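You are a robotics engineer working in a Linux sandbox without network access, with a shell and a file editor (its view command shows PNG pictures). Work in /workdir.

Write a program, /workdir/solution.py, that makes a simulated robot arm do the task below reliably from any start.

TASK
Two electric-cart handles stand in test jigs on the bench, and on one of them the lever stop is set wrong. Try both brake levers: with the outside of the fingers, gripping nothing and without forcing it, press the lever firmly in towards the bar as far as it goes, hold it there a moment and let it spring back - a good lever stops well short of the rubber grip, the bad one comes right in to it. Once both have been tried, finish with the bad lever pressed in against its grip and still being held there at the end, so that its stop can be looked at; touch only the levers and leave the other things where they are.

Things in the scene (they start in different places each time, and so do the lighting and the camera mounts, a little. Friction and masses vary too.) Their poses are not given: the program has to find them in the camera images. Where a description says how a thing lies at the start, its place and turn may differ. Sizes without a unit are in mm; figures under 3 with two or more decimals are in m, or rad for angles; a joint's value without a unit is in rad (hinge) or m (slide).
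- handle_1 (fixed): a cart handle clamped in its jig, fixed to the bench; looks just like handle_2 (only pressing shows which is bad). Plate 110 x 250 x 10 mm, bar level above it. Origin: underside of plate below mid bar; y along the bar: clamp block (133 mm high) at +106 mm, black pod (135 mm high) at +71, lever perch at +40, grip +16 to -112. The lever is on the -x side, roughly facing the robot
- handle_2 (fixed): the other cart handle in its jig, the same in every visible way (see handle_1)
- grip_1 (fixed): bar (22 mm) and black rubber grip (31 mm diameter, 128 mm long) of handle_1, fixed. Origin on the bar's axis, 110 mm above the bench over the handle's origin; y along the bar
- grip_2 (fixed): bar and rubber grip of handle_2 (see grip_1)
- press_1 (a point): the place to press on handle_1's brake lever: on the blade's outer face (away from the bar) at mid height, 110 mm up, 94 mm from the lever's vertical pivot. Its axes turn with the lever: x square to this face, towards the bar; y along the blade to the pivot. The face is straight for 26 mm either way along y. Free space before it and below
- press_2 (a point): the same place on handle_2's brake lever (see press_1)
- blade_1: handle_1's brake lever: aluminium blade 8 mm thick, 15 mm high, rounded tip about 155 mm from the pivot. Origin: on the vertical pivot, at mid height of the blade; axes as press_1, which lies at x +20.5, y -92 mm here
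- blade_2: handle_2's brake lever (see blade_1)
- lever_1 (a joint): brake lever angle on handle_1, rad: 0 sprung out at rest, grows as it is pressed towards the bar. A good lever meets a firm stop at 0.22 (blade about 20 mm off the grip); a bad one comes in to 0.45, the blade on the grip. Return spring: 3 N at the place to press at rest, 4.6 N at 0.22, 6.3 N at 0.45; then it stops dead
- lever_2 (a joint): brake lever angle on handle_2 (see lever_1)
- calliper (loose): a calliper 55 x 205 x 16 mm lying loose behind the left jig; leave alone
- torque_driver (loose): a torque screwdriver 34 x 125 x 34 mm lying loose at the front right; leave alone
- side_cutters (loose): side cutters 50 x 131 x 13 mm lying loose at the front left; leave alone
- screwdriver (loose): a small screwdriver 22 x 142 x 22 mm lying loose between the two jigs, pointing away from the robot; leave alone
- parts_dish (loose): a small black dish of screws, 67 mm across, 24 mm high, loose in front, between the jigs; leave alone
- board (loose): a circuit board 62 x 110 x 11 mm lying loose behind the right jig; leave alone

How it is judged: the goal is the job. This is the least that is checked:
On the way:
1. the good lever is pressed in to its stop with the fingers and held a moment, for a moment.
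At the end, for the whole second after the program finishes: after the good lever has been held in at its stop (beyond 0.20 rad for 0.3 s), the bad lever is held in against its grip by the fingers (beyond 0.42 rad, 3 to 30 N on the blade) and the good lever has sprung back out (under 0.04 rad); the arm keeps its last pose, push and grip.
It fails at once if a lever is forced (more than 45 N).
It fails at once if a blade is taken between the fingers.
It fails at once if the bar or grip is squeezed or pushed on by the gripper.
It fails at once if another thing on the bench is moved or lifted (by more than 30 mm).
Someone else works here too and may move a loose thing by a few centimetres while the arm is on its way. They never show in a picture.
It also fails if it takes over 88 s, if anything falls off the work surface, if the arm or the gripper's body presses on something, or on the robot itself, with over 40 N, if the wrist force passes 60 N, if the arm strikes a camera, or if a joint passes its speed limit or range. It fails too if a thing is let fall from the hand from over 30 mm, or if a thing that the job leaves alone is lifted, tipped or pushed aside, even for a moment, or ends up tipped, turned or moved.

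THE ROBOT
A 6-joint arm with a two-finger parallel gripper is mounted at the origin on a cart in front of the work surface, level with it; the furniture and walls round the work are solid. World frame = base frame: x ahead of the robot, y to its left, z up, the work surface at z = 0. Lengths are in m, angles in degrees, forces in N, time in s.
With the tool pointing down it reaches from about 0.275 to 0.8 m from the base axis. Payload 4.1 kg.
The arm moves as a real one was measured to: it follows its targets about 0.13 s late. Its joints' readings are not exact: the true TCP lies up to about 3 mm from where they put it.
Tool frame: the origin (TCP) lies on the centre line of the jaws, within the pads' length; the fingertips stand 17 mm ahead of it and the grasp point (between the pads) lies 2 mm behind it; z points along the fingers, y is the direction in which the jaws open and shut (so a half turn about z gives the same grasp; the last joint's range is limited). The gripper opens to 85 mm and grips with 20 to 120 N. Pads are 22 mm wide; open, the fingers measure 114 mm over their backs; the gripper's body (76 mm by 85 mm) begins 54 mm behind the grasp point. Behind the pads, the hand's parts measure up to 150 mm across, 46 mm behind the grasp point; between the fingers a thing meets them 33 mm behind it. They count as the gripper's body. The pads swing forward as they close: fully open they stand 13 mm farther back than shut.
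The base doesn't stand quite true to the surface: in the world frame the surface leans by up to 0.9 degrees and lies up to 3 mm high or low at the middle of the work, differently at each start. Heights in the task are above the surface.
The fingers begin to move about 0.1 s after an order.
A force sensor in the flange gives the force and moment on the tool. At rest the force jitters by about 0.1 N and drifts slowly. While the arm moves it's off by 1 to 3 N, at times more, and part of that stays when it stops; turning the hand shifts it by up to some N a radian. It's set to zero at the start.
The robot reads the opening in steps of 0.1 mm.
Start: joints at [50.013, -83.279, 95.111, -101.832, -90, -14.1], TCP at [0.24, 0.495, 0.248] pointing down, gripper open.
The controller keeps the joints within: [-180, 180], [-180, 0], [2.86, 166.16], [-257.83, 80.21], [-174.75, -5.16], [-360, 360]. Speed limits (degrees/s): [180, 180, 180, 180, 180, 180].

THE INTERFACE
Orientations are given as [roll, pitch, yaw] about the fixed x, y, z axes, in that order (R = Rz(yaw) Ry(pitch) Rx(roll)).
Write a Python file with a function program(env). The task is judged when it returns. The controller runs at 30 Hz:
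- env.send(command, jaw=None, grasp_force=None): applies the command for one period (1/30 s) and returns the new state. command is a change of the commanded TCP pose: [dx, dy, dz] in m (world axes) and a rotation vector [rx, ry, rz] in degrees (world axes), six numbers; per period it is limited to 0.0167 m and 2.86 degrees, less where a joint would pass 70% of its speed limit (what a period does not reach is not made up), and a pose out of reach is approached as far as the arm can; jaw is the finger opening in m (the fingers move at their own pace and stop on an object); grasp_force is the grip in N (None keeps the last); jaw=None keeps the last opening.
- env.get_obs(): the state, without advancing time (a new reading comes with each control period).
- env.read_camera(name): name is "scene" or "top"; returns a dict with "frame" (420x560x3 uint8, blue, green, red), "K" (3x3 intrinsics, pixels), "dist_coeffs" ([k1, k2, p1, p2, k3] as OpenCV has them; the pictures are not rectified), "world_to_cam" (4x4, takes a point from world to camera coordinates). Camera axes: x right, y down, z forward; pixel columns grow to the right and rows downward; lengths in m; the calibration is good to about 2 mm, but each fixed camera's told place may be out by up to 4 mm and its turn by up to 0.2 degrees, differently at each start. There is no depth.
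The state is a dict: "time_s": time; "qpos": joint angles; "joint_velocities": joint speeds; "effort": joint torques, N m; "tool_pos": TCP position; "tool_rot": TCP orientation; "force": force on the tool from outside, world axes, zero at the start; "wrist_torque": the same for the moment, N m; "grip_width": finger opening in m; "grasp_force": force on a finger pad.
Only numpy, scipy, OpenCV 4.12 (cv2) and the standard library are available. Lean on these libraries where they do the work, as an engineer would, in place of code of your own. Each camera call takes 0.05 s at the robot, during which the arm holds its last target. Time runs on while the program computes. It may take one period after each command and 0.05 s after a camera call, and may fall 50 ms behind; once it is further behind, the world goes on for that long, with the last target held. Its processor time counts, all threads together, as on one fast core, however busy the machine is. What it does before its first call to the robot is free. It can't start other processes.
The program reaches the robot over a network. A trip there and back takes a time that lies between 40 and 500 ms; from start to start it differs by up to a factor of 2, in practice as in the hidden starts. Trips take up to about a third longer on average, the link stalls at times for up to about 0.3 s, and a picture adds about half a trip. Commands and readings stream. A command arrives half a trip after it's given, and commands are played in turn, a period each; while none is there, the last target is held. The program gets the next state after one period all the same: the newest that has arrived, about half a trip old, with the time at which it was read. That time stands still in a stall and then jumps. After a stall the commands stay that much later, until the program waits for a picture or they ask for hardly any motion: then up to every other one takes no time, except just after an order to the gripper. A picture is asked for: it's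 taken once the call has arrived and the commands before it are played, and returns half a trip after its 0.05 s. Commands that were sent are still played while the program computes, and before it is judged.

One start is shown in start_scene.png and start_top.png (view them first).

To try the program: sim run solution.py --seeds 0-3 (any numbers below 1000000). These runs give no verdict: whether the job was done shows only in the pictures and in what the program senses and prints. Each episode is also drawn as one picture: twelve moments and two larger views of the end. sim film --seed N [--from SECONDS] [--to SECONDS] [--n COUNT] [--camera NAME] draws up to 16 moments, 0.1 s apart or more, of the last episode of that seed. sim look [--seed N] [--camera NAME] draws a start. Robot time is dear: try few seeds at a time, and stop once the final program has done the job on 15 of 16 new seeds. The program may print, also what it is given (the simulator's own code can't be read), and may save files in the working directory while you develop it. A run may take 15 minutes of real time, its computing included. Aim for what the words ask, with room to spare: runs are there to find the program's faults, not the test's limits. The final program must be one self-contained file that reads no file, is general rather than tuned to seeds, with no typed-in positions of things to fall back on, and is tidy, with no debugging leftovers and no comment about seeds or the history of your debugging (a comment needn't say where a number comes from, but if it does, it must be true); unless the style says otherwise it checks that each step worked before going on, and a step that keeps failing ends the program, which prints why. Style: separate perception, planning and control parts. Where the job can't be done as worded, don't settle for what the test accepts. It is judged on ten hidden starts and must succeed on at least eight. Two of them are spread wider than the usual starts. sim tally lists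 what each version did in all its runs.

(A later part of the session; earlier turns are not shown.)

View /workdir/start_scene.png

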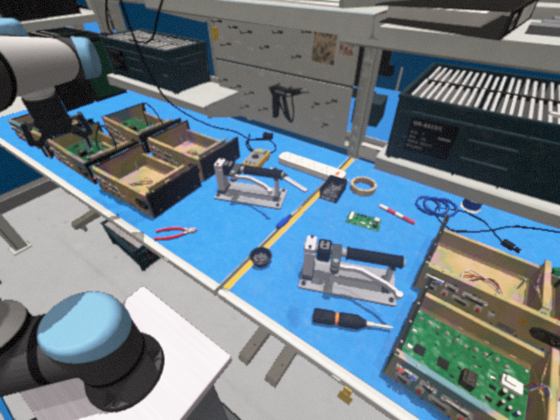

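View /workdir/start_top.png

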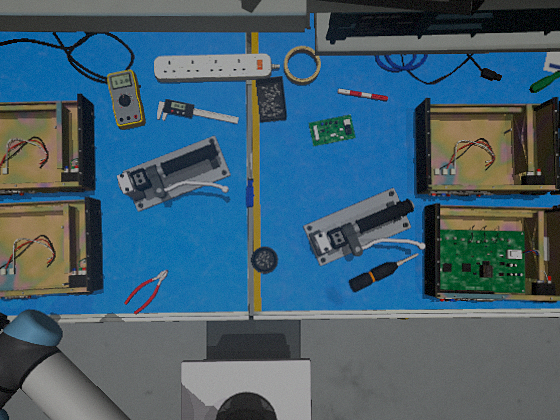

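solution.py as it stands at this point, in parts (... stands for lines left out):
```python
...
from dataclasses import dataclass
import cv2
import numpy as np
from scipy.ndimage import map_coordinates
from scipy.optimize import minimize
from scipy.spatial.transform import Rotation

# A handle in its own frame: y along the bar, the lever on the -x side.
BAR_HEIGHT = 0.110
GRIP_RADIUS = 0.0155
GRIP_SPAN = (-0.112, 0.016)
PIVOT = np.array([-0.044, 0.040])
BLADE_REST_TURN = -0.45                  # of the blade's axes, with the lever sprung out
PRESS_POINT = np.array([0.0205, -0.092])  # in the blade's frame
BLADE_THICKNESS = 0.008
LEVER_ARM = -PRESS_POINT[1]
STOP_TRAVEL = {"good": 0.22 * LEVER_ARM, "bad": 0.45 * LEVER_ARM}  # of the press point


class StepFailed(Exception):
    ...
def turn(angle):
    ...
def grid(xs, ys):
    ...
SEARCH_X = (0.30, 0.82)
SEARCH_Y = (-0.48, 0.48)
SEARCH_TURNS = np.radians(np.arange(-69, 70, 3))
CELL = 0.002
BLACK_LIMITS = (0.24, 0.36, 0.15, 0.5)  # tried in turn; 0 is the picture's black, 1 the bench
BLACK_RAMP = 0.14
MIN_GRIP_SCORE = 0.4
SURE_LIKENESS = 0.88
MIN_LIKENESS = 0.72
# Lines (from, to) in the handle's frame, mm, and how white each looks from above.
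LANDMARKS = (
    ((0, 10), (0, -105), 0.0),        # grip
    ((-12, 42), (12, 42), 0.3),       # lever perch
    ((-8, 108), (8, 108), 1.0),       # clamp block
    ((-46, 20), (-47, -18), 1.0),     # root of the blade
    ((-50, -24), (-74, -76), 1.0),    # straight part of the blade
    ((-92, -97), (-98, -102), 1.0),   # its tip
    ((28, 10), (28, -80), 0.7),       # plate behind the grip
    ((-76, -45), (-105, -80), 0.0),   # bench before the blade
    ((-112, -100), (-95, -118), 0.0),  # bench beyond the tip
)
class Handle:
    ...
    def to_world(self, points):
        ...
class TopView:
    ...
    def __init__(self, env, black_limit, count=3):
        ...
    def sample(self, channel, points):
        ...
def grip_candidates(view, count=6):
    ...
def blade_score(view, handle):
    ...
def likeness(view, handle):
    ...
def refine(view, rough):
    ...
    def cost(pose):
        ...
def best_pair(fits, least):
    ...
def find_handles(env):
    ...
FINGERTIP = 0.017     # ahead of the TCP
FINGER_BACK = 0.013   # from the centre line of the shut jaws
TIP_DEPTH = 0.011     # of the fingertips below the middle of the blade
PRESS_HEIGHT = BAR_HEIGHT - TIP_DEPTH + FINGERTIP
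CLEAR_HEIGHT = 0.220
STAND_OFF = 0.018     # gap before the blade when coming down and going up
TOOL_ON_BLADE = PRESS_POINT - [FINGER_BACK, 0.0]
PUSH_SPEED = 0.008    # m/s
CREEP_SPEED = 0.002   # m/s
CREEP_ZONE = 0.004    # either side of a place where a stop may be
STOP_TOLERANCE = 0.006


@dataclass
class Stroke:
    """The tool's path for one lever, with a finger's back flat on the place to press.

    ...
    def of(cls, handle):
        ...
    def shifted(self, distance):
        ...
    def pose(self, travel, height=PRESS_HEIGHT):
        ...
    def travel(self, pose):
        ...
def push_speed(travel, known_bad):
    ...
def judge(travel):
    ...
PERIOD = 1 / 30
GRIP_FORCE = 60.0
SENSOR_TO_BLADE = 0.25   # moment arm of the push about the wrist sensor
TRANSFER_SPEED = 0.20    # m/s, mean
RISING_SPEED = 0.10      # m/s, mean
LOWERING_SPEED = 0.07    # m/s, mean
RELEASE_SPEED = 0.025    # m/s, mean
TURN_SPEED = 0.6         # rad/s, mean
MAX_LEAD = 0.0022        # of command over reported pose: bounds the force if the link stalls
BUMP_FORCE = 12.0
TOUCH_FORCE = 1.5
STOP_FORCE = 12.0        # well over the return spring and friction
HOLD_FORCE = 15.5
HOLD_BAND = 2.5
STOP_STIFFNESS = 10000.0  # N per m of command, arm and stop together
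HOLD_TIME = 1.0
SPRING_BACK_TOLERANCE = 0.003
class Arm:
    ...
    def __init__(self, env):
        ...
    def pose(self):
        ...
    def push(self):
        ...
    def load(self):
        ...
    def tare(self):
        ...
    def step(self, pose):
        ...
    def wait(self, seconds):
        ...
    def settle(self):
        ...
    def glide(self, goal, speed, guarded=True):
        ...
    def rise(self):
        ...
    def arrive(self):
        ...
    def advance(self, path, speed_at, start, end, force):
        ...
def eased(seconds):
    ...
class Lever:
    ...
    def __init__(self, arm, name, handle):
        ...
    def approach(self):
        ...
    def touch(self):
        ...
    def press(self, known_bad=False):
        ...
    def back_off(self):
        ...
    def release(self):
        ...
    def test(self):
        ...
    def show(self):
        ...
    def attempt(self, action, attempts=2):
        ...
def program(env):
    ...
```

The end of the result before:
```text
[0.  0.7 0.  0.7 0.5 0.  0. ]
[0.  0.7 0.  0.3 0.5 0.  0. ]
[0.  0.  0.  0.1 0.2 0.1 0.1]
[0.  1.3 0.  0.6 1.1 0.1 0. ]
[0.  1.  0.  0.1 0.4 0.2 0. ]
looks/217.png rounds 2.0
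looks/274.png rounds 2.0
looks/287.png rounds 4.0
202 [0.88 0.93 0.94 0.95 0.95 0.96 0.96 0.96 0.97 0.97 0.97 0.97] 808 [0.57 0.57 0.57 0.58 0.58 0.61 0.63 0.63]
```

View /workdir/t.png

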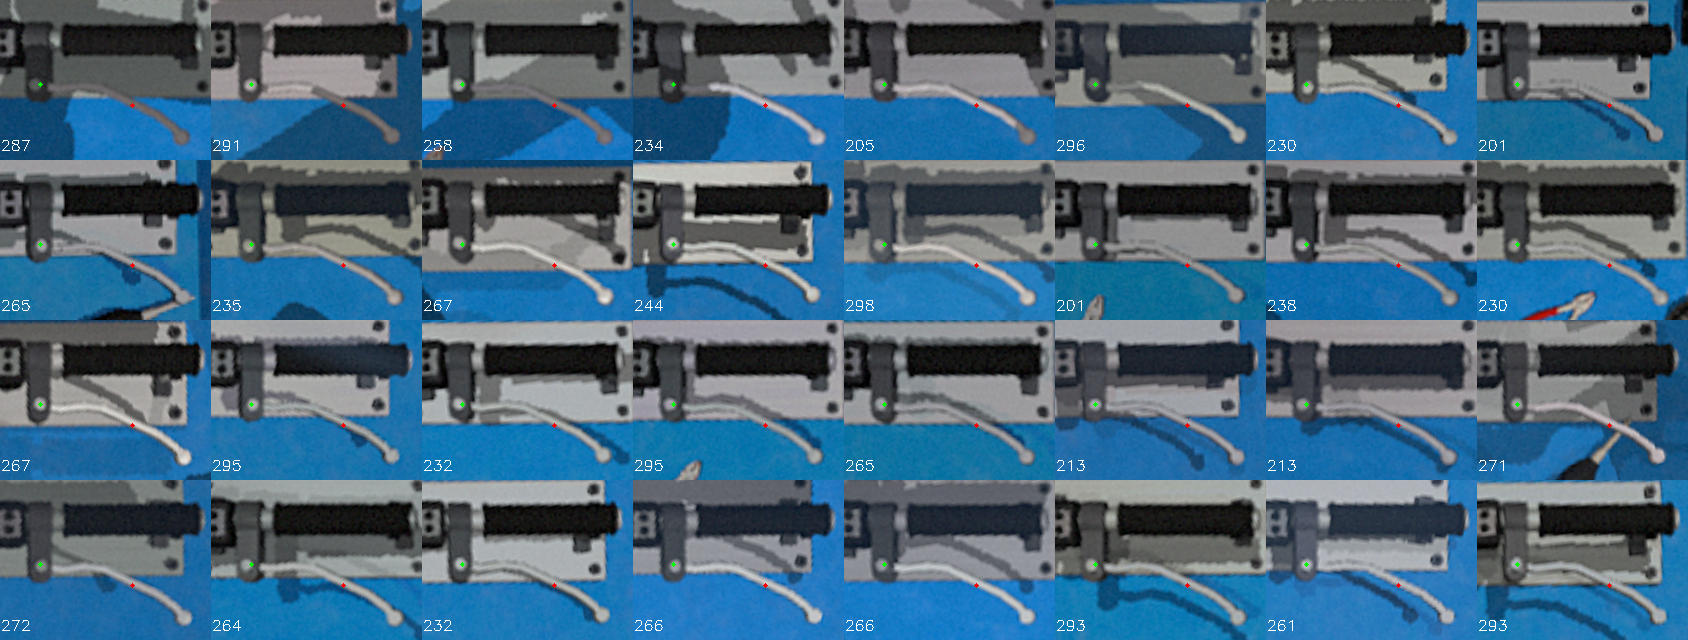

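```bash
cd /workdir; sed -i 's/^CREEP_ZONE = 0.004/CREEP_ZONE = 0.005/; s/^STOP_TOLERANCE = 0.006/STOP_TOLERANCE = 0.008/' solution.py
python - <<'E'
import re
s=open('solution.py').read()
a=s.index('LANDMARKS = (');b=s.index('\n)\n',a)
blk=re.sub(r'(?m)^(    \(\(.*\),) +#',lambda m:m.group(1).ljust(38)+' #',s[a:b])
s=s[:a]+blk+s[b:]
s=s.replace("BLADE_REST_TURN = -0.45                  #","BLADE_REST_TURN = -0.45                   #")
open('solution.py','w').write(s)
E
sim run solution.py --seeds 100; sim run solution.py --seeds 1000-1003
```

```text
seed 100: ran (58.74 s, 0.53 s of it while the program computed)
  peaks (forces smoothed over 0.04 s; joint_speed as a share of its limit): {'wrist_N': 20.03, 'joint_speed': 0.35}
  printed:
    left lever: held at 0.24 rad with 15.6 N, good
    right lever: held at 0.50 rad with 14.8 N, bad
    right lever: held at 0.50 rad with 16.0 N, bad
    Done: the right lever is the bad one and is held against its grip.
seed 100 drawn, picture: /workdir/pics/film_17_100.png
1 run
seed 1000: ran (57.48 s, 0.69 s of it while the program computed)
  peaks (forces smoothed over 0.04 s; joint_speed as a share of its limit): {'wrist_N': 18.98, 'joint_speed': 0.25}
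  printed:
    left lever: held at 0.46 rad with 15.6 N, bad
    right lever: held at 0.23 rad with 15.7 N, good
    left lever: held at 0.46 rad with 15.9 N, bad
    Done: the left lever is the bad one and is held against its grip.
seed 1001: ran (57.87 s, 0.5 s of it while the program computed)
  peaks (forces smoothed over 0.04 s; joint_speed as a share of its limit): {'wrist_N': 18.52, 'joint_speed': 0.26}
  printed:
    left lever: held at 0.24 rad with 16.7 N, good
    right lever: held at 0.49 rad with 16.8 N, bad
    right lever: held at 0.49 rad with 16.9 N, bad
    Done: the right lever is the bad one and is held against its grip.
seed 1002: ran (59.03 s, 0.54 s of it while the program computed)
  peaks (forces smoothed over 0.04 s; joint_speed as a share of its limit): {'wrist_N': 20.47, 'joint_speed': 0.27}
  printed:
    left lever: held at 0.46 rad with 15.8 N, bad
    right lever: held at 0.24 rad with 15.4 N, good
    left lever: held at 0.46 rad with 16.5 N, bad
    Done: the left lever is the bad one and is held against its grip.
seed 1003: ran (58.22 s, 0.67 s of it while the program computed)
  peaks (forces smoothed over 0.04 s; joint_speed as a share of its limit): {'wrist_N': 19.76, 'joint_speed': 0.28}
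  printed:
    left lever: held at 0.45 rad with 16.4 N, bad
    right lever: held at 0.23 rad with 16.4 N, good
    left lever: held at 0.45 rad with 16.8 N, bad
    Done: the left lever is the bad one and is held against its grip.
seed 1000 drawn, picture: /workdir/pics/film_21_1000.png
seed 1001 drawn, picture: /workdir/pics/film_21_1001.png
seed 1002 drawn, picture: /workdir/pics/film_21_1002.png
seed 1003 drawn, picture: /workdir/pics/film_21_1003.png
4 run
```

View /workdir/pics/film_17_100.png

```bash
cd /workdir; cat solution.py
```

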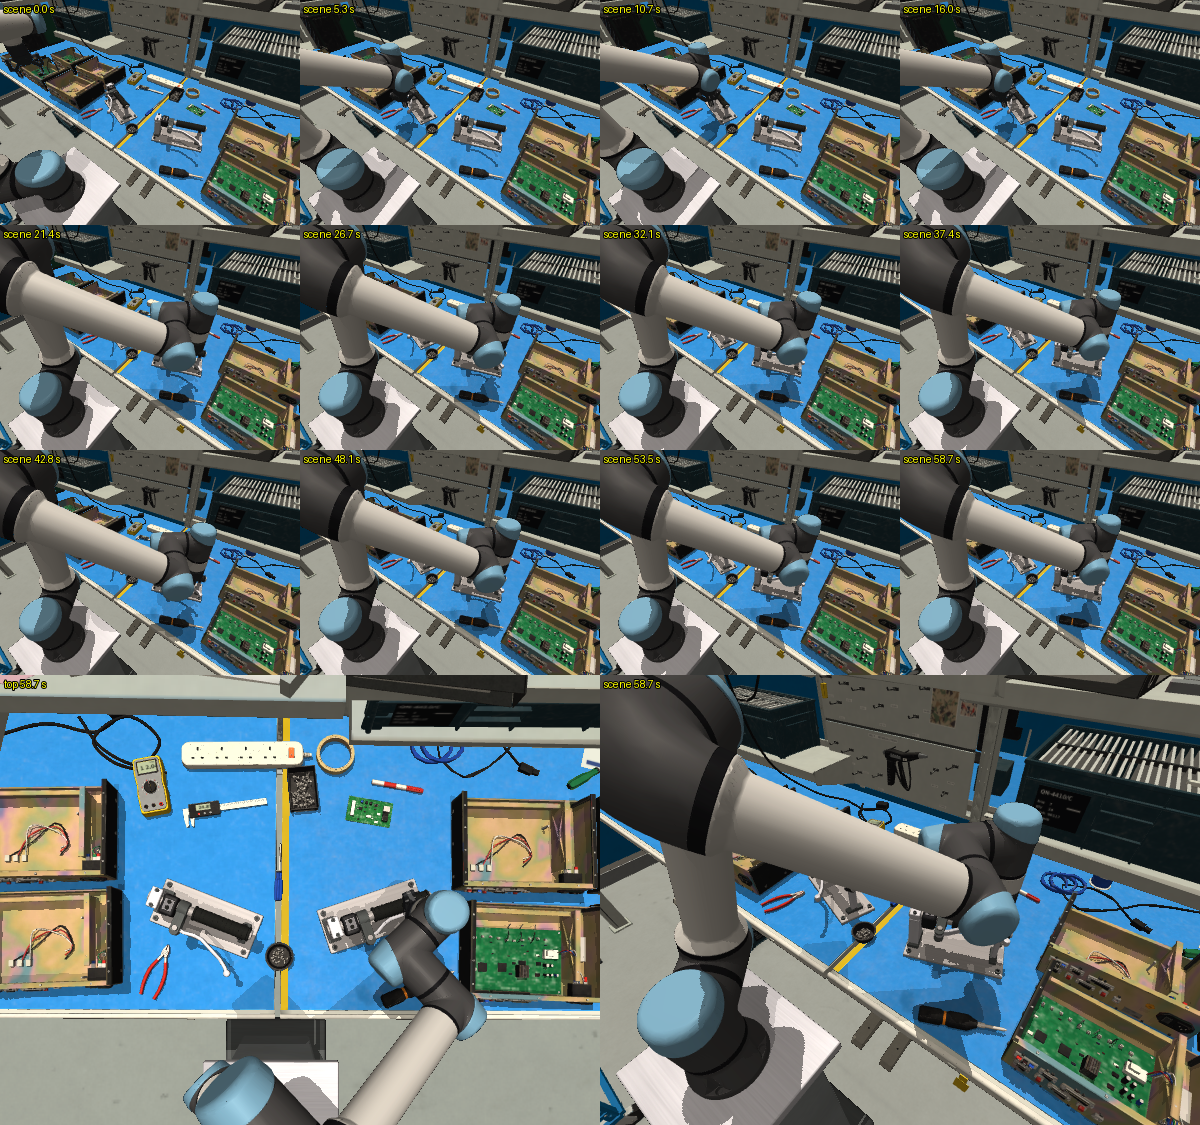

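```text
"""Try the brake levers of two cart handles and end holding the bad one in.

The handles are found in the top camera. Each lever is pushed along its arc with
the back of one finger of the shut gripper until the wrist feels its stop; the
travel up to that stop tells the good lever from the bad one.
Lengths are in m, angles in rad, forces in N.
"""
from dataclasses import dataclass

import cv2
import numpy as np
from scipy.ndimage import map_coordinates
from scipy.optimize import minimize
from scipy.spatial.transform import Rotation

# A handle in its own frame: y along the bar, the lever on the -x side.
BAR_HEIGHT = 0.110
GRIP_RADIUS = 0.0155
GRIP_SPAN = (-0.112, 0.016)
PIVOT = np.array([-0.044, 0.040])
BLADE_REST_TURN = -0.45                   # of the blade's axes, with the lever sprung out
PRESS_POINT = np.array([0.0205, -0.092])  # in the blade's frame
BLADE_THICKNESS = 0.008
LEVER_ARM = -PRESS_POINT[1]
STOP_TRAVEL = {"good": 0.22 * LEVER_ARM, "bad": 0.45 * LEVER_ARM}  # of the press point


class StepFailed(Exception):
    """A step did not work; the message says why."""


def turn(angle):
    """Plane rotation matrix."""
    c, s = np.cos(angle), np.sin(angle)
    return np.array([[c, -s], [s, c]])


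def grid(xs, ys):
    """All (x, y) pairs, as an array of shape (len(xs), len(ys), 2)."""
    return np.stack(np.meshgrid(xs, ys, indexing="ij"), axis=-1)


# ---------------------------------------------------------------- perception

SEARCH_X = (0.30, 0.82)
SEARCH_Y = (-0.48, 0.48)
SEARCH_TURNS = np.radians(np.arange(-69, 70, 3))
CELL = 0.002
BLACK_LIMITS = (0.24, 0.36, 0.15, 0.5)  # tried in turn; 0 is the picture's black, 1 the bench
BLACK_RAMP = 0.14
MIN_GRIP_SCORE = 0.4
SURE_LIKENESS = 0.88
MIN_LIKENESS = 0.72
# Lines (from, to) in the handle's frame, mm, and how white each looks from above.
LANDMARKS = (
    ((0, 10), (0, -105), 0.0),         # grip
    ((-12, 42), (12, 42), 0.3),        # lever perch
    ((-8, 108), (8, 108), 1.0),        # clamp block
    ((-46, 20), (-47, -18), 1.0),      # root of the blade
    ((-50, -24), (-74, -76), 1.0),     # straight part of the blade
    ((-92, -97), (-98, -102), 1.0),    # its tip
    ((28, 10), (28, -80), 0.7),        # plate behind the grip
    ((-76, -45), (-105, -80), 0.0),    # bench before the blade
    ((-112, -100), (-95, -118), 0.0),  # bench beyond the tip
)


@dataclass
class Handle:
    """Place and turn of a handle on the bench."""
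    origin: np.ndarray
    yaw: float

    def to_world(self, points):
        return self.origin + points @ turn(self.yaw).T


class TopView:
    """The mean of a few top pictures, sampled in the level plane of the bars."""

    def __init__(self, env, black_limit, count=3):
        shots = [env.read_camera("top") for _ in range(count)]
        self.camera = shots[0]
        image = np.mean([shot["frame"] for shot in shots], axis=0)
        brightness = image.max(axis=2)
        work_area = grid(np.linspace(*SEARCH_X, 100), np.linspace(*SEARCH_Y, 180))
        black, bench = np.percentile(self.sample(brightness, work_area), [2, 50])
        level = (brightness - black) / (bench - black)
        self.blackness = np.clip(0.5 + (black_limit - level) / BLACK_RAMP, 0.0, 1.0)
        self.whiteness = (image.min(axis=2) - black) / (bench - black)

    def sample(self, channel, points):
        """Values of an image channel at world points (x, y) at bar height."""
        flat = points.reshape(-1, 2)
        world = np.column_stack([flat, np.full(len(flat), BAR_HEIGHT)])
        pose = np.asarray(self.camera["world_to_cam"])
        pixels = cv2.projectPoints(world, cv2.Rodrigues(pose[:3, :3])[0], pose[:3, 3].copy(),
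                                   np.asarray(self.camera["K"]),
                                   np.asarray(self.camera["dist_coeffs"]))[0][:, 0]
        values = map_coordinates(channel, pixels[:, ::-1].T, order=1, mode="nearest")
        return values.reshape(points.shape[:-1])


def grip_candidates(view, count=6):
    """Rough poses of black bars of the grip's size with lighter flanks, best first."""
    cells = grid(np.arange(*SEARCH_X, CELL), np.arange(*SEARCH_Y, CELL))
    black = view.sample(view.blackness, cells).astype(np.float32)
    window = np.arange(-40, 41) * CELL
    scores = []
    for yaw in SEARCH_TURNS:
        across, along = np.moveaxis(np.abs(grid(window, window) @ turn(yaw)), -1, 0)
        level = along < np.ptp(GRIP_SPAN) / 2
        grip = level & (across < GRIP_RADIUS - CELL)
        flanks = level & (across > GRIP_RADIUS + CELL) & (across < 2 * GRIP_RADIUS)
        kernel = grip / grip.sum() - flanks / flanks.sum()
        scores.append(cv2.filter2D(black, -1, kernel.astype(np.float32)))
    best, best_turn = np.max(scores, axis=0), np.argmax(scores, axis=0)
    for _ in range(count):
        peak = np.unravel_index(best.argmax(), best.shape)
        if best[peak] < MIN_GRIP_SCORE:
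            return
        yaw = SEARCH_TURNS[best_turn[peak]]
        yield Handle(cells[peak] - turn(yaw) @ [0.0, np.mean(GRIP_SPAN)], yaw)
        best[np.linalg.norm(cells - cells[peak], axis=-1) < 0.09] = 0.0


def blade_score(view, handle):
    """How much whiter the straight part of the sprung-out blade is than its flanks."""
    offsets = BLADE_THICKNESS * np.array([-0.6, 0.5, 1.6])
    strips = PRESS_POINT + grid(offsets, np.linspace(-0.024, 0.024, 25))
    points = handle.to_world(PIVOT + strips @ turn(BLADE_REST_TURN).T)
    outside, blade, inside = view.sample(view.whiteness, points).mean(axis=1)
    return blade - (outside + inside) / 2


def likeness(view, handle):
    """Correlation of the picture with the light and dark parts of a handle."""
    lines = np.array([np.linspace(start, end, 10) for start, end, _ in LANDMARKS]) / 1000
    seen = view.sample(view.whiteness, handle.to_world(lines))
    expected = np.repeat([shade for _, _, shade in LANDMARKS], 10)
    return np.corrcoef(seen.ravel(), expected)[0, 1]


def refine(view, rough):
    """Fit the outlines of grip and blade to a fraction of a pixel."""
    margin = 0.008
    points = grid(np.arange(-GRIP_RADIUS - margin, GRIP_RADIUS + margin, 0.001) + 0.0005,
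                  np.arange(GRIP_SPAN[0] - margin, GRIP_SPAN[1] + margin, 0.002) + 0.001)
    on_grip = ((np.abs(points[..., 0]) < GRIP_RADIUS)
               & (points[..., 1] > GRIP_SPAN[0]) & (points[..., 1] < GRIP_SPAN[1]))

    def cost(pose):
        handle = Handle(pose[:2], pose[2])
        black = view.sample(view.blackness, handle.to_world(points))
        return (black[~on_grip].mean() - black[on_grip].mean()
                - 0.3 * blade_score(view, handle) - likeness(view, handle))

    start = np.append(rough.origin, rough.yaw)
    simplex = np.vstack([start, start + np.diag([0.003, 0.003, 0.03])])
    pose = minimize(cost, start, method="Nelder-Mead",
                    options={"initial_simplex": simplex, "xatol": 1e-4, "fatol": 1e-3}).x
    return Handle(pose[:2], pose[2])


def best_pair(fits, least):
    """The two best separate handles of (likeness, handle) fits, the left one first, or None."""
    ranked = [handle for score, handle in sorted(fits, key=lambda fit: -fit[0]) if score > least]
    for other in ranked[1:]:
        if np.linalg.norm(other.origin - ranked[0].origin) > 0.1:
            return sorted([ranked[0], other], key=lambda handle: -handle.origin[1])
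    return None


def find_handles(env):
    """The two handles, the left one first; looks again while the match is doubtful."""
    fits = []
    for black_limit in BLACK_LIMITS:
        view = TopView(env, black_limit)
        for rough in grip_candidates(view):
            handle = refine(view, rough)
            fits.append((likeness(view, handle), handle))
            if pair := best_pair(fits, SURE_LIKENESS):
                return pair
    if pair := best_pair(fits, MIN_LIKENESS):
        return pair
    raise StepFailed("the top camera does not show two handles")


# ------------------------------------------------------------------ planning

FINGERTIP = 0.017     # ahead of the TCP
FINGER_BACK = 0.013   # from the centre line of the shut jaws
TIP_DEPTH = 0.011     # of the fingertips below the middle of the blade
PRESS_HEIGHT = BAR_HEIGHT - TIP_DEPTH + FINGERTIP
CLEAR_HEIGHT = 0.220
STAND_OFF = 0.018     # gap before the blade when coming down and going up
TOOL_ON_BLADE = PRESS_POINT - [FINGER_BACK, 0.0]
PUSH_SPEED = 0.008    # m/s
CREEP_SPEED = 0.002   # m/s
CREEP_ZONE = 0.005    # either side of a place where a stop may be
STOP_TOLERANCE = 0.008


@dataclass
class Stroke:
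    """The tool's path for one lever, with a finger's back flat on the place to press.

    Travel is measured along the press point's arc from the lever's rest; below
    zero the path runs straight out from the blade.
    """
    pivot: np.ndarray
    heading: float  # direction of the push with the lever at rest

    @classmethod
    def of(cls, handle):
        return cls(handle.to_world(PIVOT), handle.yaw + BLADE_REST_TURN)

    def shifted(self, distance):
        """The same stroke for a blade that rests this much farther in."""
        return Stroke(self.pivot + turn(self.heading) @ [distance, 0.0], self.heading)

    def pose(self, travel, height=PRESS_HEIGHT):
        """Tool pose (x, y, z, heading of the tool's y axis), pointing down."""
        heading = self.heading + max(travel, 0.0) / LEVER_ARM
        x, y = self.pivot + turn(heading) @ (TOOL_ON_BLADE + [min(travel, 0.0), 0.0])
        return np.array([x, y, height, heading])

    def travel(self, pose):
        """Inverse of pose(), from the tool's position."""
        tool = (pose[:2] - self.pivot) @ turn(self.heading)
        if tool[0] <= TOOL_ON_BLADE[0]:
            return tool[0] - TOOL_ON_BLADE[0]
        return LEVER_ARM * np.angle(complex(*tool) / complex(*TOOL_ON_BLADE))


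def push_speed(travel, known_bad):
    """Slow wherever a stop may come, and all the way beyond the last one."""
    near_good = not known_bad and abs(travel - STOP_TRAVEL["good"]) < CREEP_ZONE
    near_bad = travel > STOP_TRAVEL["bad"] - CREEP_ZONE
    return CREEP_SPEED if near_good or near_bad else PUSH_SPEED


def judge(travel):
    """'good' or 'bad', from the travel at which a lever stopped."""
    for verdict, expected in STOP_TRAVEL.items():
        if abs(travel - expected) < STOP_TOLERANCE:
            return verdict
    raise StepFailed(f"the lever stopped after {travel * 1000:.1f} mm, where no stop should be")


# ------------------------------------------------------------------- control

PERIOD = 1 / 30
GRIP_FORCE = 60.0
SENSOR_TO_BLADE = 0.25   # moment arm of the push about the wrist sensor
TRANSFER_SPEED = 0.20    # m/s, mean
RISING_SPEED = 0.10      # m/s, mean
LOWERING_SPEED = 0.07    # m/s, mean
RELEASE_SPEED = 0.025    # m/s, mean
TURN_SPEED = 0.6         # rad/s, mean
MAX_LEAD = 0.0022        # of command over reported pose: bounds the force if the link stalls
BUMP_FORCE = 12.0
TOUCH_FORCE = 1.5
STOP_FORCE = 12.0        # well over the return spring and friction
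HOLD_FORCE = 15.5
HOLD_BAND = 2.5
STOP_STIFFNESS = 10000.0  # N per m of command, arm and stop together
HOLD_TIME = 1.0
SPRING_BACK_TOLERANCE = 0.003


class Arm:
    """Streams poses (x, y, z, heading) of the shut, downward-pointing gripper."""

    def __init__(self, env):
        self.env = env
        self.state = env.get_obs()
        self.target = self.pose
        self.tare()

    @property
    def pose(self):
        rotation = Rotation.from_euler("xyz", self.state["tool_rot"], degrees=True)
        x, y, _ = rotation.apply([0.0, 1.0, 0.0])
        return np.append(self.state["tool_pos"], np.arctan2(y, x))

    @property
    def push(self):
        """Force of the finger along the heading; the moment gives it with less noise."""
        moment = (self.state["wrist_torque"] - self.idle_moment)[:2]
        return (moment @ turn(self.target[3]))[1] / SENSOR_TO_BLADE

    @property
    def load(self):
        """Size of the force on the tool, in any direction."""
        return np.linalg.norm(self.state["force"] - self.idle_force)

    def tare(self):
        self.idle_force = np.array(self.state["force"])
        self.idle_moment = np.array(self.state["wrist_torque"])

    def step(self, pose):
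        change = pose - self.target
        self.target = pose
        self.state = self.env.send([*change[:3], 0.0, 0.0, np.degrees(change[3])],
                                   jaw=0.0, grasp_force=GRIP_FORCE)

    def wait(self, seconds):
        """Hold the target for this long on the robot's clock; returns the pushes felt."""
        end = self.state["time_s"] + seconds
        pushes = []
        while self.state["time_s"] < end:
            self.step(self.target)
            pushes.append(self.push)
        return np.array(pushes)

    def settle(self):
        """Wait until the arm has played its commands and stands still."""
        for _ in range(12):
            before = self.pose
            self.wait(0.3)
            if np.linalg.norm((self.pose - before)[:3]) < 0.0001:
                return
        raise StepFailed("the arm does not come to rest")

    def glide(self, goal, speed, guarded=True):
        """Go straight to a pose; if guarded, give up on meeting something."""
        start = self.target
        change = goal - start
        seconds = max(np.linalg.norm(change[:3]) / speed, abs(change[3]) / TURN_SPEED)
        for share in eased(seconds):
            self.step(start + share * change)
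            if guarded and self.load > BUMP_FORCE:
                raise StepFailed("the hand met something on its way")

    def rise(self):
        """Go vertically to the height that clears the jigs."""
        x, y, _, heading = self.target
        self.glide(np.array([x, y, CLEAR_HEIGHT, heading]), RISING_SPEED, guarded=False)

    def arrive(self):
        """Settle and check that the arm is where it was sent."""
        self.settle()
        error = self.target - self.pose
        if np.linalg.norm(error[:3]) > 0.001 or abs(error[3]) > 0.02:
            self.target = self.pose
            raise StepFailed("the arm did not reach its place before the lever")

    def advance(self, path, speed_at, start, end, force):
        """Follow path(travel) until the push reaches force; returns the commanded travel."""
        travel = start
        deadline = self.state["time_s"] + 25.0
        while self.push < force:
            if travel > end or self.state["time_s"] > deadline:
                raise StepFailed(f"no resistance of {force:g} N was met along the stroke")
            if self.load > 2 * HOLD_FORCE:
                raise StepFailed("the hand is caught on something")
            if np.linalg.norm((self.target - self.pose)[:2]) < MAX_LEAD:
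                travel += speed_at(travel) * PERIOD
            self.step(path(travel))
        return travel


def eased(seconds):
    """Shares of a move, one per period, with a smooth start and end."""
    u = np.linspace(0.0, 1.0, int(seconds / PERIOD) + 3)[1:]
    return u * u * (3 - 2 * u)


class Lever:
    """Works one brake lever with the arm."""

    def __init__(self, arm, name, handle):
        self.arm = arm
        self.name = name
        self.stroke = Stroke.of(handle)

    def approach(self):
        """Bring the shut fingers down before the blade, unless they are there already."""
        arm, ready = self.arm, self.stroke.pose(-STAND_OFF)
        if np.linalg.norm((arm.target - ready)[:3]) > 0.001:
            arm.rise()
            arm.glide(self.stroke.pose(-STAND_OFF, CLEAR_HEIGHT), TRANSFER_SPEED)
            arm.glide(ready, LOWERING_SPEED)
        arm.arrive()
        if arm.state["grip_width"] > 0.003:
            raise StepFailed("the fingers did not shut")
        arm.tare()

    def touch(self):
        """Feel for the blade and move the stroke to where it really rests."""
        arm, planned = self.arm, self.stroke
        arm.advance(lambda gap: planned.shifted(gap).pose(0.0), lambda _: PUSH_SPEED,
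                    -STAND_OFF, STAND_OFF, TOUCH_FORCE)
        rest = (arm.pose[:2] - planned.pose(0.0)[:2]) @ turn(planned.heading)
        self.stroke = planned.shifted(rest[0])

    def press(self, known_bad=False):
        """Press the lever firmly to its stop and hold it there; returns the verdict."""
        arm = self.arm
        self.approach()
        self.touch()
        travel = arm.advance(self.stroke.pose, lambda at: push_speed(at, known_bad),
                             self.stroke.travel(arm.target),
                             STOP_TRAVEL["bad"] + STOP_TOLERANCE, STOP_FORCE)
        for _ in range(5):
            arm.settle()
            if abs(HOLD_FORCE - arm.push) < HOLD_BAND:
                break
            travel += (HOLD_FORCE - arm.push) / STOP_STIFFNESS
            arm.glide(self.stroke.pose(travel), CREEP_SPEED, guarded=False)
        pushes = arm.wait(HOLD_TIME)
        if pushes.min() < STOP_FORCE or pushes.max() > HOLD_FORCE + 2 * HOLD_BAND:
            raise StepFailed(f"the push on the stop is not steady ({pushes[-1]:.1f} N)")
        reached = self.stroke.travel(arm.pose)
        verdict = judge(reached)
        print(f"{self.name} lever: held at {reached / LEVER_ARM:.2f} rad "
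              f"with {pushes.mean():.1f} N, {verdict}")
        return verdict

    def back_off(self):
        """Draw back along the stroke; returns the travel at which the blade left the finger."""
        arm = self.arm
        start = self.stroke.travel(arm.target)
        parted = None
        for share in eased((start + STAND_OFF) / RELEASE_SPEED):
            arm.step(self.stroke.pose(start - share * (start + STAND_OFF)))
            if parted is None and arm.push < TOUCH_FORCE / 2:
                parted = self.stroke.travel(arm.pose)
        arm.settle()
        return self.stroke.travel(arm.pose) if parted is None else parted

    def release(self):
        """Let the lever out and check that it follows the finger back to its rest."""
        if self.back_off() > SPRING_BACK_TOLERANCE or self.arm.push > TOUCH_FORCE:
            raise StepFailed("the lever did not spring back")

    def test(self):
        """Press, hold and let go; returns the verdict."""
        verdict = self.press()
        self.release()
        return verdict

    def show(self):
        """Press the bad lever in to its grip and leave it held."""
        if self.press(known_bad=True) != "bad":
            raise StepFailed("the lever stopped short of the grip this time")

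    def attempt(self, action, attempts=2):
        """Run test or show; after a failure, get clear of the blade and try again."""
        arm = self.arm
        for _ in range(attempts):
            try:
                return action()
            except StepFailed as failure:
                print(f"{self.name} lever: {failure}")
                at_blade = np.isclose(arm.target[2], PRESS_HEIGHT)
                if at_blade and self.stroke.travel(arm.target) > -STAND_OFF:
                    self.back_off()
                arm.rise()
        raise StepFailed(f"the {self.name} lever could not be worked in {attempts} attempts")


# ----------------------------------------------------------------------- job

def program(env):
    try:
        handles = find_handles(env)
        arm = Arm(env)
        levers = [Lever(arm, name, handle) for name, handle in zip(("left", "right"), handles)]
        verdicts = [lever.attempt(lever.test) for lever in levers]
        if verdicts.count("bad") != 1:
            raise StepFailed(f"both levers test {verdicts[0]}")
        bad = levers[verdicts.index("bad")]
        bad.attempt(bad.show)
        print(f"Done: the {bad.name} lever is the bad one and is held against its grip.")
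    except StepFailed as failure:
        print(f"Stopped: {failure}")
```

```bash
cd /workdir; python - <<'E'
s=open('solution.py').read()
def R(a,b):
    global s
    assert s.count(a)==1,a
    s=s.replace(a,b)
R("STOP_TOLERANCE = 0.008","STOP_TOLERANCE = 0.010")
R("""        self.target = pose
""","""        change[3] = np.clip(change[3], -MAX_TURN_STEP, MAX_TURN_STEP)
        self.target = self.target + change
""")
R("MAX_LEAD =","MAX_TURN_STEP = 0.04     # per period, within the controller's limit\nMAX_LEAD =")
R("level = along <","beside = along <");R("grip = level &","grip = beside &");R("flanks = level &","flanks = beside &")
open('solution.py','w').write(s)
E
sim run solution.py --seeds 2000-2003 | grep -v drawn; sim run solution.py --seeds 2004-2007 | grep -v drawn
```

```text
seed 2000: ran (59.12 s, 0.57 s of it while the program computed)
  peaks (forces smoothed over 0.04 s; joint_speed as a share of its limit): {'wrist_N': 22.43, 'joint_speed': 0.21}
  printed:
    left lever: held at 0.44 rad with 16.4 N, bad
    right lever: held at 0.23 rad with 15.5 N, good
    left lever: held at 0.44 rad with 16.3 N, bad
    Done: the left lever is the bad one and is held against its grip.
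seed 2001: ran (58.99 s, 0.47 s of it while the program computed)
  peaks (forces smoothed over 0.04 s; joint_speed as a share of its limit): {'wrist_N': 16.83, 'joint_speed': 0.24}
  printed:
    left lever: held at 0.45 rad with 15.9 N, bad
    right lever: held at 0.22 rad with 15.4 N, good
    left lever: held at 0.45 rad with 15.8 N, bad
    Done: the left lever is the bad one and is held against its grip.
seed 2002: ran (57.81 s, 0.57 s of it while the program computed)
  peaks (forces smoothed over 0.04 s; joint_speed as a share of its limit): {'wrist_N': 18.5, 'joint_speed': 0.24}
  printed:
    left lever: held at 0.44 rad with 15.9 N, bad
    right lever: held at 0.23 rad with 16.3 N, good
    left lever: held at 0.44 rad with 16.1 N, bad
    Done: the left lever is the bad one and is held against its grip.
seed 2003: ran (62.31 s, 0.53 s of it while the program computed)
  peaks (forces smoothed over 0.04 s; joint_speed as a share of its limit): {'wrist_N': 19.04, 'joint_speed': 0.3}
  printed:
    left lever: held at 0.47 rad with 16.1 N, bad
    right lever: held at 0.24 rad with 14.6 N, good
    left lever: held at 0.47 rad with 15.2 N, bad
    Done: the left lever is the bad one and is held against its grip.
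4 run
seed 2004: ran (58.76 s, 0.57 s of it while the program computed)
  peaks (forces smoothed over 0.04 s; joint_speed as a share of its limit): {'wrist_N': 17.68, 'joint_speed': 0.22}
  printed:
    left lever: held at 0.44 rad with 16.2 N, bad
    right lever: held at 0.23 rad with 15.5 N, good
    left lever: held at 0.44 rad with 16.0 N, bad
    Done: the left lever is the bad one and is held against its grip.
seed 2005: ran (53.53 s, 0.48 s of it while the program computed)
  peaks (forces smoothed over 0.04 s; joint_speed as a share of its limit): {'wrist_N': 19.08, 'joint_speed': 0.27}
  printed:
    left lever: held at 0.22 rad with 15.9 N, good
    right lever: held at 0.45 rad with 15.2 N, bad
    right lever: held at 0.46 rad with 15.2 N, bad
    Done: the right lever is the bad one and is held against its grip.
seed 2006: ran (51.29 s, 0.88 s of it while the program computed)
  peaks (forces smoothed over 0.04 s; joint_speed as a share of its limit): {'wrist_N': 18.63, 'joint_speed': 0.23}
  printed:
    left lever: held at 0.22 rad with 15.4 N, good
    right lever: held at 0.45 rad with 15.6 N, bad
    right lever: held at 0.45 rad with 15.4 N, bad
    Done: the right lever is the bad one and is held against its grip.
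seed 2007: ran (58.23 s, 0.57 s of it while the program computed)
  peaks (forces smoothed over 0.04 s; joint_speed as a share of its limit): {'wrist_N': 18.7, 'joint_speed': 0.27}
  printed:
    left lever: held at 0.45 rad with 15.8 N, bad
    right lever: held at 0.23 rad with 16.0 N, good
    left lever: held at 0.44 rad with 15.6 N, bad
    Done: the left lever is the bad one and is held against its grip.
4 run
```

```bash
cd /workdir; sim run solution.py --seeds 2008-2011 | grep -v drawn; sim run solution.py --seeds 2012-2015 | grep -v drawn; sim tally; python - <<'E'
import glob,cv2,numpy as np
T=[]
for s in range(2000,2016):
    im=cv2.imread(glob.glob(f'pics/film_*_{s}.png')[0]);t=cv2.resize(im[790:1020,110:490],(475,288),interpolation=cv2.INTER_CUBIC);u=cv2.resize(im[850:1010,790:1054],(475,288),interpolation=cv2.INTER_CUBIC)
    cv2.putText(t,str(s),(0,20),0,.7,(0,255,255),2);T.append(np.vstack([t,u]))
cv2.imwrite('t.png',np.vstack([np.hstack(T[i:i+4]) for i in range(0,16,4)]))
E
```

View /workdir/t.png

```text
seed 2008: ran (63.56 s, 0.67 s of it while the program computed)
  peaks (forces smoothed over 0.04 s; joint_speed as a share of its limit): {'wrist_N': 17.85, 'joint_speed': 0.27}
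  printed:
    left lever: held at 0.48 rad with 16.0 N, bad
    right lever: held at 0.24 rad with 16.3 N, good
    left lever: held at 0.49 rad with 16.3 N, bad
    Done: the left lever is the bad one and is held against its grip.
seed 2009: ran (55.22 s, 0.54 s of it while the program computed)
  peaks (forces smoothed over 0.04 s; joint_speed as a share of its limit): {'wrist_N': 19.09, 'joint_speed': 0.21}
  printed:
    left lever: held at 0.22 rad with 16.8 N, good
    right lever: held at 0.46 rad with 16.0 N, bad
    right lever: held at 0.46 rad with 15.9 N, bad
    Done: the right lever is the bad one and is held against its grip.
seed 2010: ran (59.3 s, 0.54 s of it while the program computed)
  peaks (forces smoothed over 0.04 s; joint_speed as a share of its limit): {'wrist_N': 19.89, 'joint_speed': 0.27}
  printed:
    left lever: held at 0.23 rad with 16.3 N, good
    right lever: held at 0.46 rad with 15.7 N, bad
    right lever: held at 0.46 rad with 16.7 N, bad
    Done: the right lever is the bad one and is held against its grip.
seed 2011: ran (60.23 s, 1.32 s of it while the program computed)
  peaks (forces smoothed over 0.04 s; joint_speed as a share of its limit): {'wrist_N': 18.67, 'joint_speed': 0.27}
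  printed:
    left lever: held at 0.47 rad with 17.2 N, bad
    right lever: held at 0.24 rad with 15.4 N, good
    left lever: held at 0.47 rad with 15.4 N, bad
    Done: the left lever is the bad one and is held against its grip.
4 run
seed 2012: ran (56.97 s, 0.57 s of it while the program computed)
  peaks (forces smoothed over 0.04 s; joint_speed as a share of its limit): {'wrist_N': 19.71, 'joint_speed': 0.23}
  printed:
    left lever: held at 0.23 rad with 16.0 N, good
    right lever: held at 0.49 rad with 16.1 N, bad
    right lever: held at 0.48 rad with 16.0 N, bad
    Done: the right lever is the bad one and is held against its grip.
seed 2013: ran (62.92 s, 0.45 s of it while the program computed)
  peaks (forces smoothed over 0.04 s; joint_speed as a share of its limit): {'wrist_N': 17.57, 'joint_speed': 0.28}
  printed:
    left lever: held at 0.48 rad with 16.5 N, bad
    right lever: held at 0.24 rad with 15.7 N, good
    left lever: held at 0.48 rad with 16.8 N, bad
    Done: the left lever is the bad one and is held against its grip.
seed 2014: ran (58.98 s, 0.53 s of it while the program computed)
  peaks (forces smoothed over 0.04 s; joint_speed as a share of its limit): {'wrist_N': 19.39, 'joint_speed': 0.21}
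  printed:
    left lever: held at 0.24 rad with 16.1 N, good
    right lever: held at 0.50 rad with 18.0 N, bad
    right lever: held at 0.50 rad with 15.2 N, bad
    Done: the right lever is the bad one and is held against its grip.
seed 2015: ran (54.35 s, 0.49 s of it while the program computed)
  peaks (forces smoothed over 0.04 s; joint_speed as a share of its limit): {'wrist_N': 17.08, 'joint_speed': 0.28}
  printed:
    left lever: held at 0.23 rad with 15.8 N, good
    right lever: held at 0.46 rad with 16.1 N, bad
    right lever: held at 0.46 rad with 15.9 N, bad
    Done: the right lever is the bad one and is held against its grip.
4 run
version 1, grab.py: 5 runs, on seeds 0-3,100; peak wrist force 0 N, highest fall 0 mm, largest shift of a thing to be left alone 0 mm
version 2, exp.py: 2 runs, on seeds 0-1; peak wrist force 16 N, highest fall 0 mm, largest shift of a thing to be left alone 0 mm
version 3, dbg.py: 4 runs, on seeds 0-3; peak wrist force 19 N, highest fall 0 mm, largest shift of a thing to be left alone 0 mm
version 4, fing.py: 1 runs, on seeds 3; peak wrist force 1 N, highest fall 0 mm, largest shift of a thing to be left alone 0 mm
version 5, solution.py: 4 runs, on seeds 100-103; peak wrist force 21 N, highest fall 0 mm, largest shift of a thing to be left alone 0 mm
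version 6, solution.py: 5 runs, on seeds 100,1000-1003; peak wrist force 20 N, highest fall 0 mm, largest shift of a thing to be left alone 0 mm
version 7, solution.py as it stands: 16 runs, on seeds 2000-2015; peak wrist force 22 N, highest fall 0 mm, largest shift of a thing to be left alone 0 mm
```

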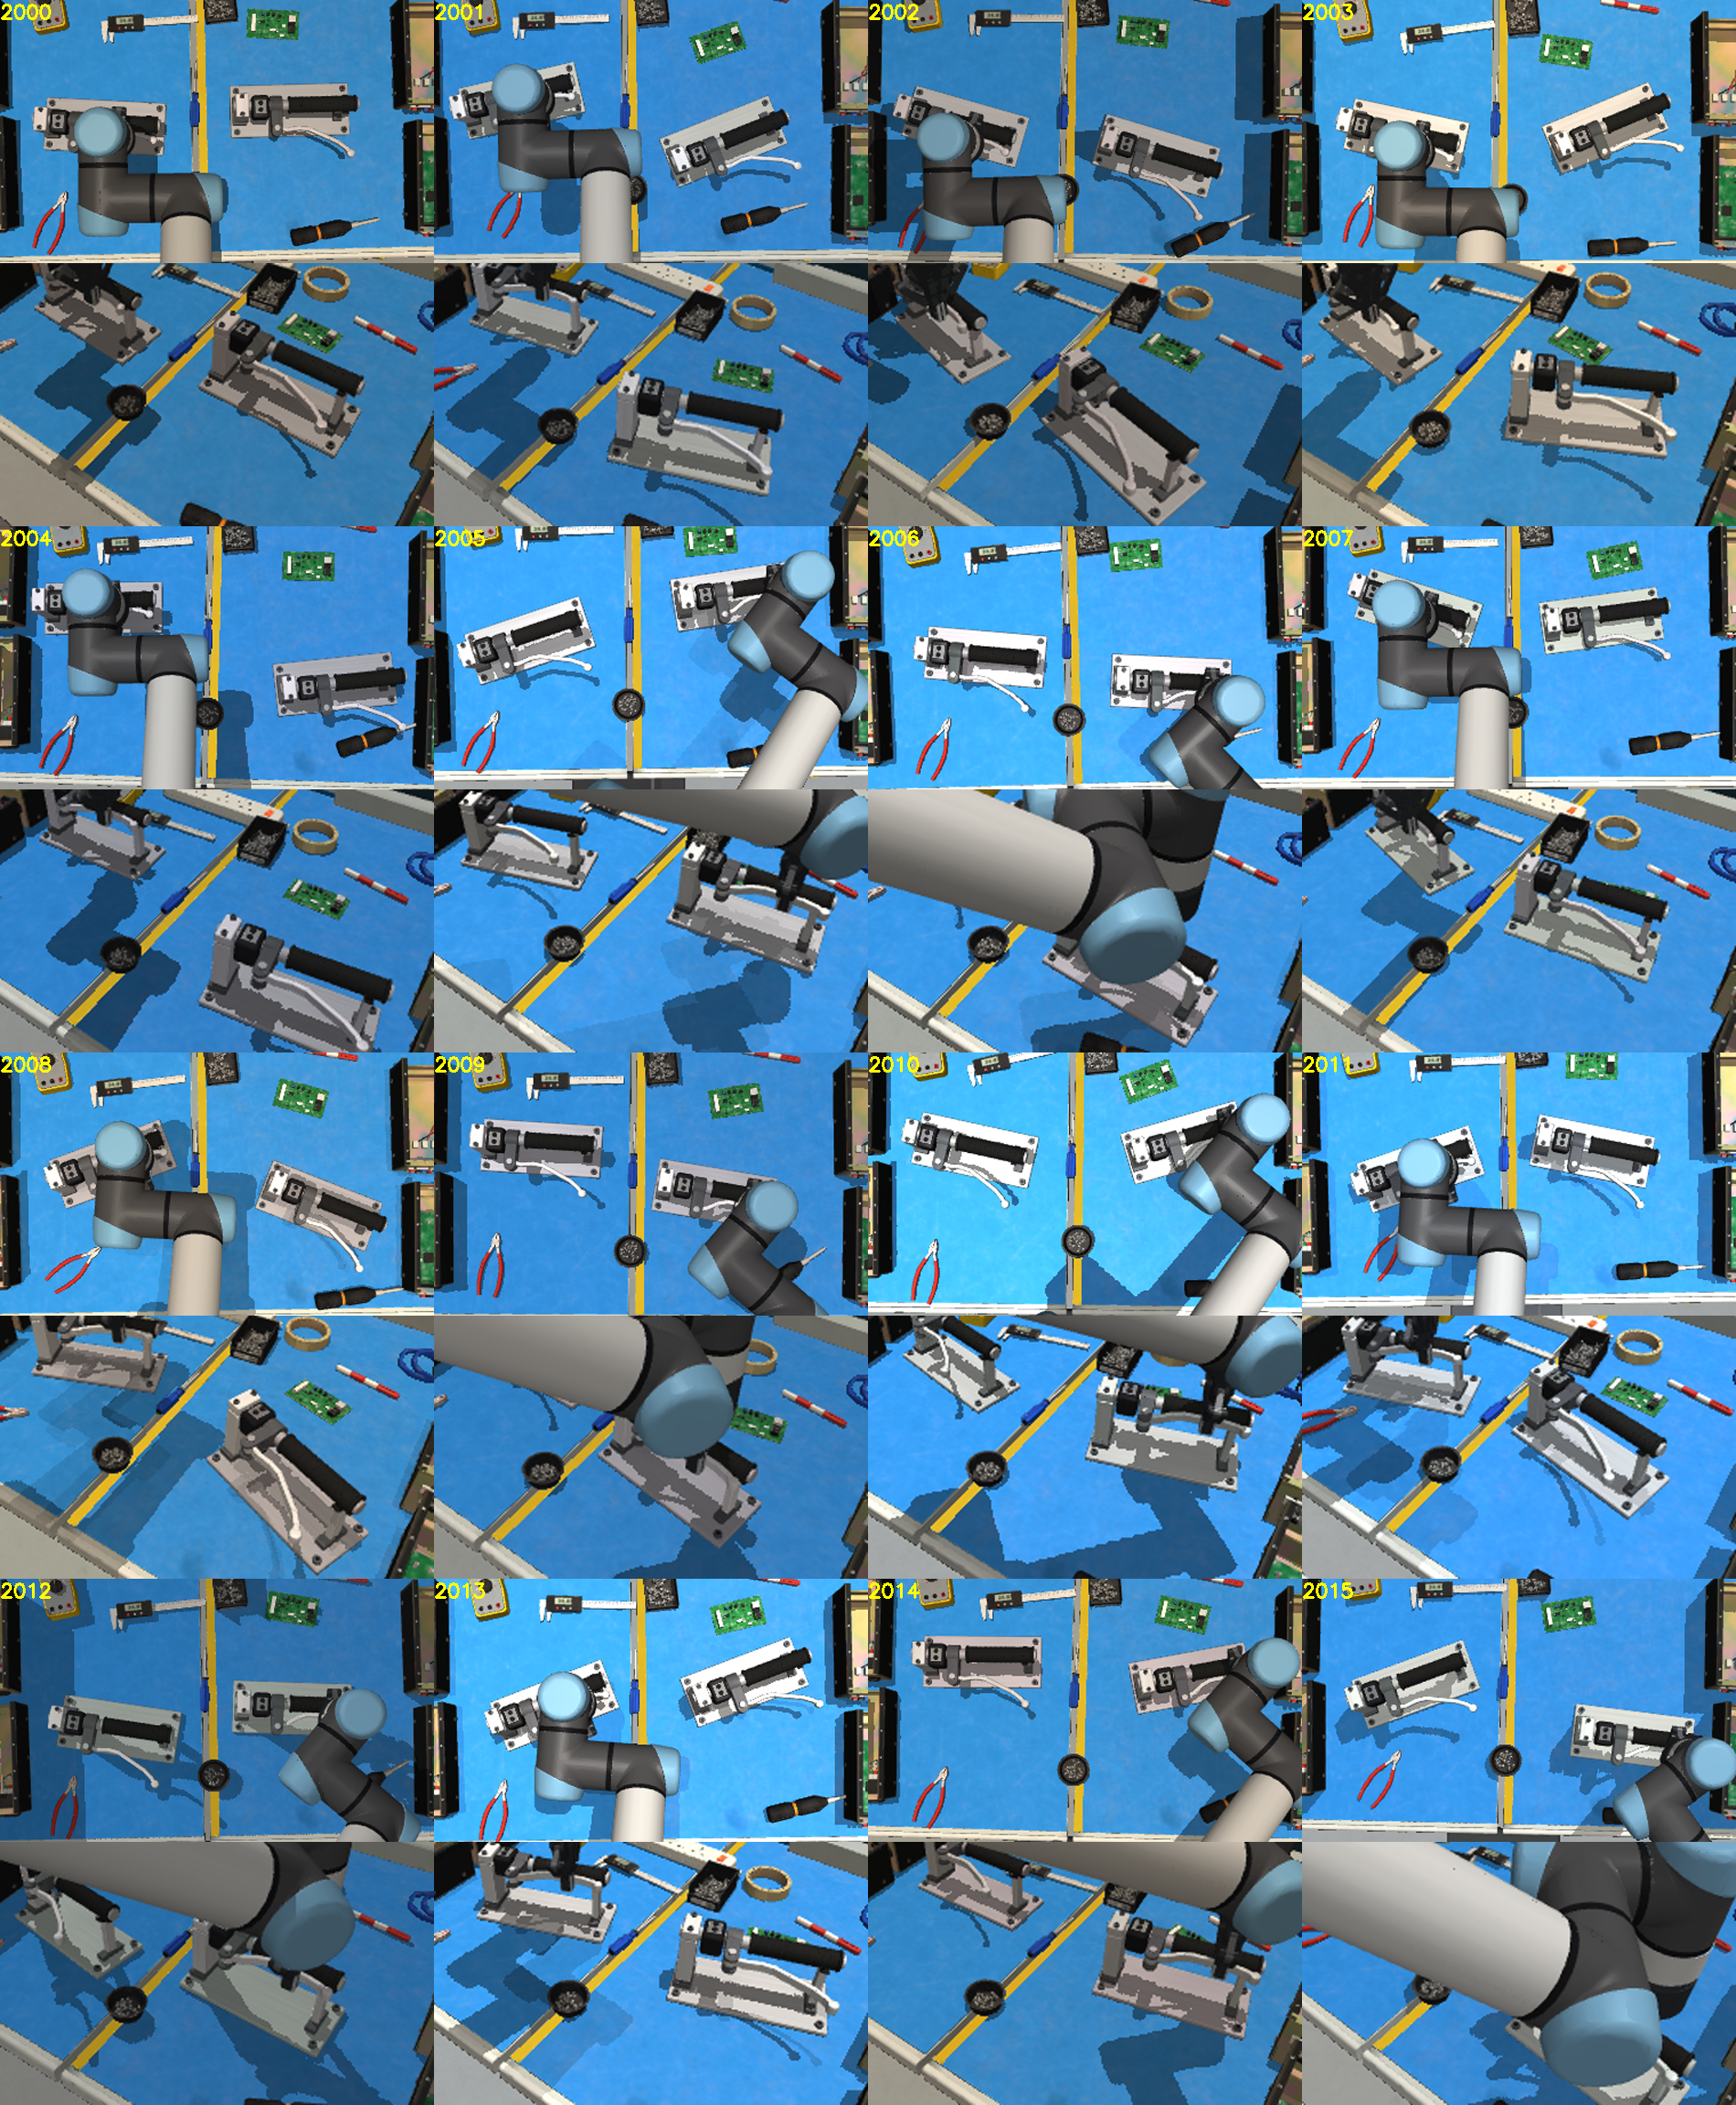

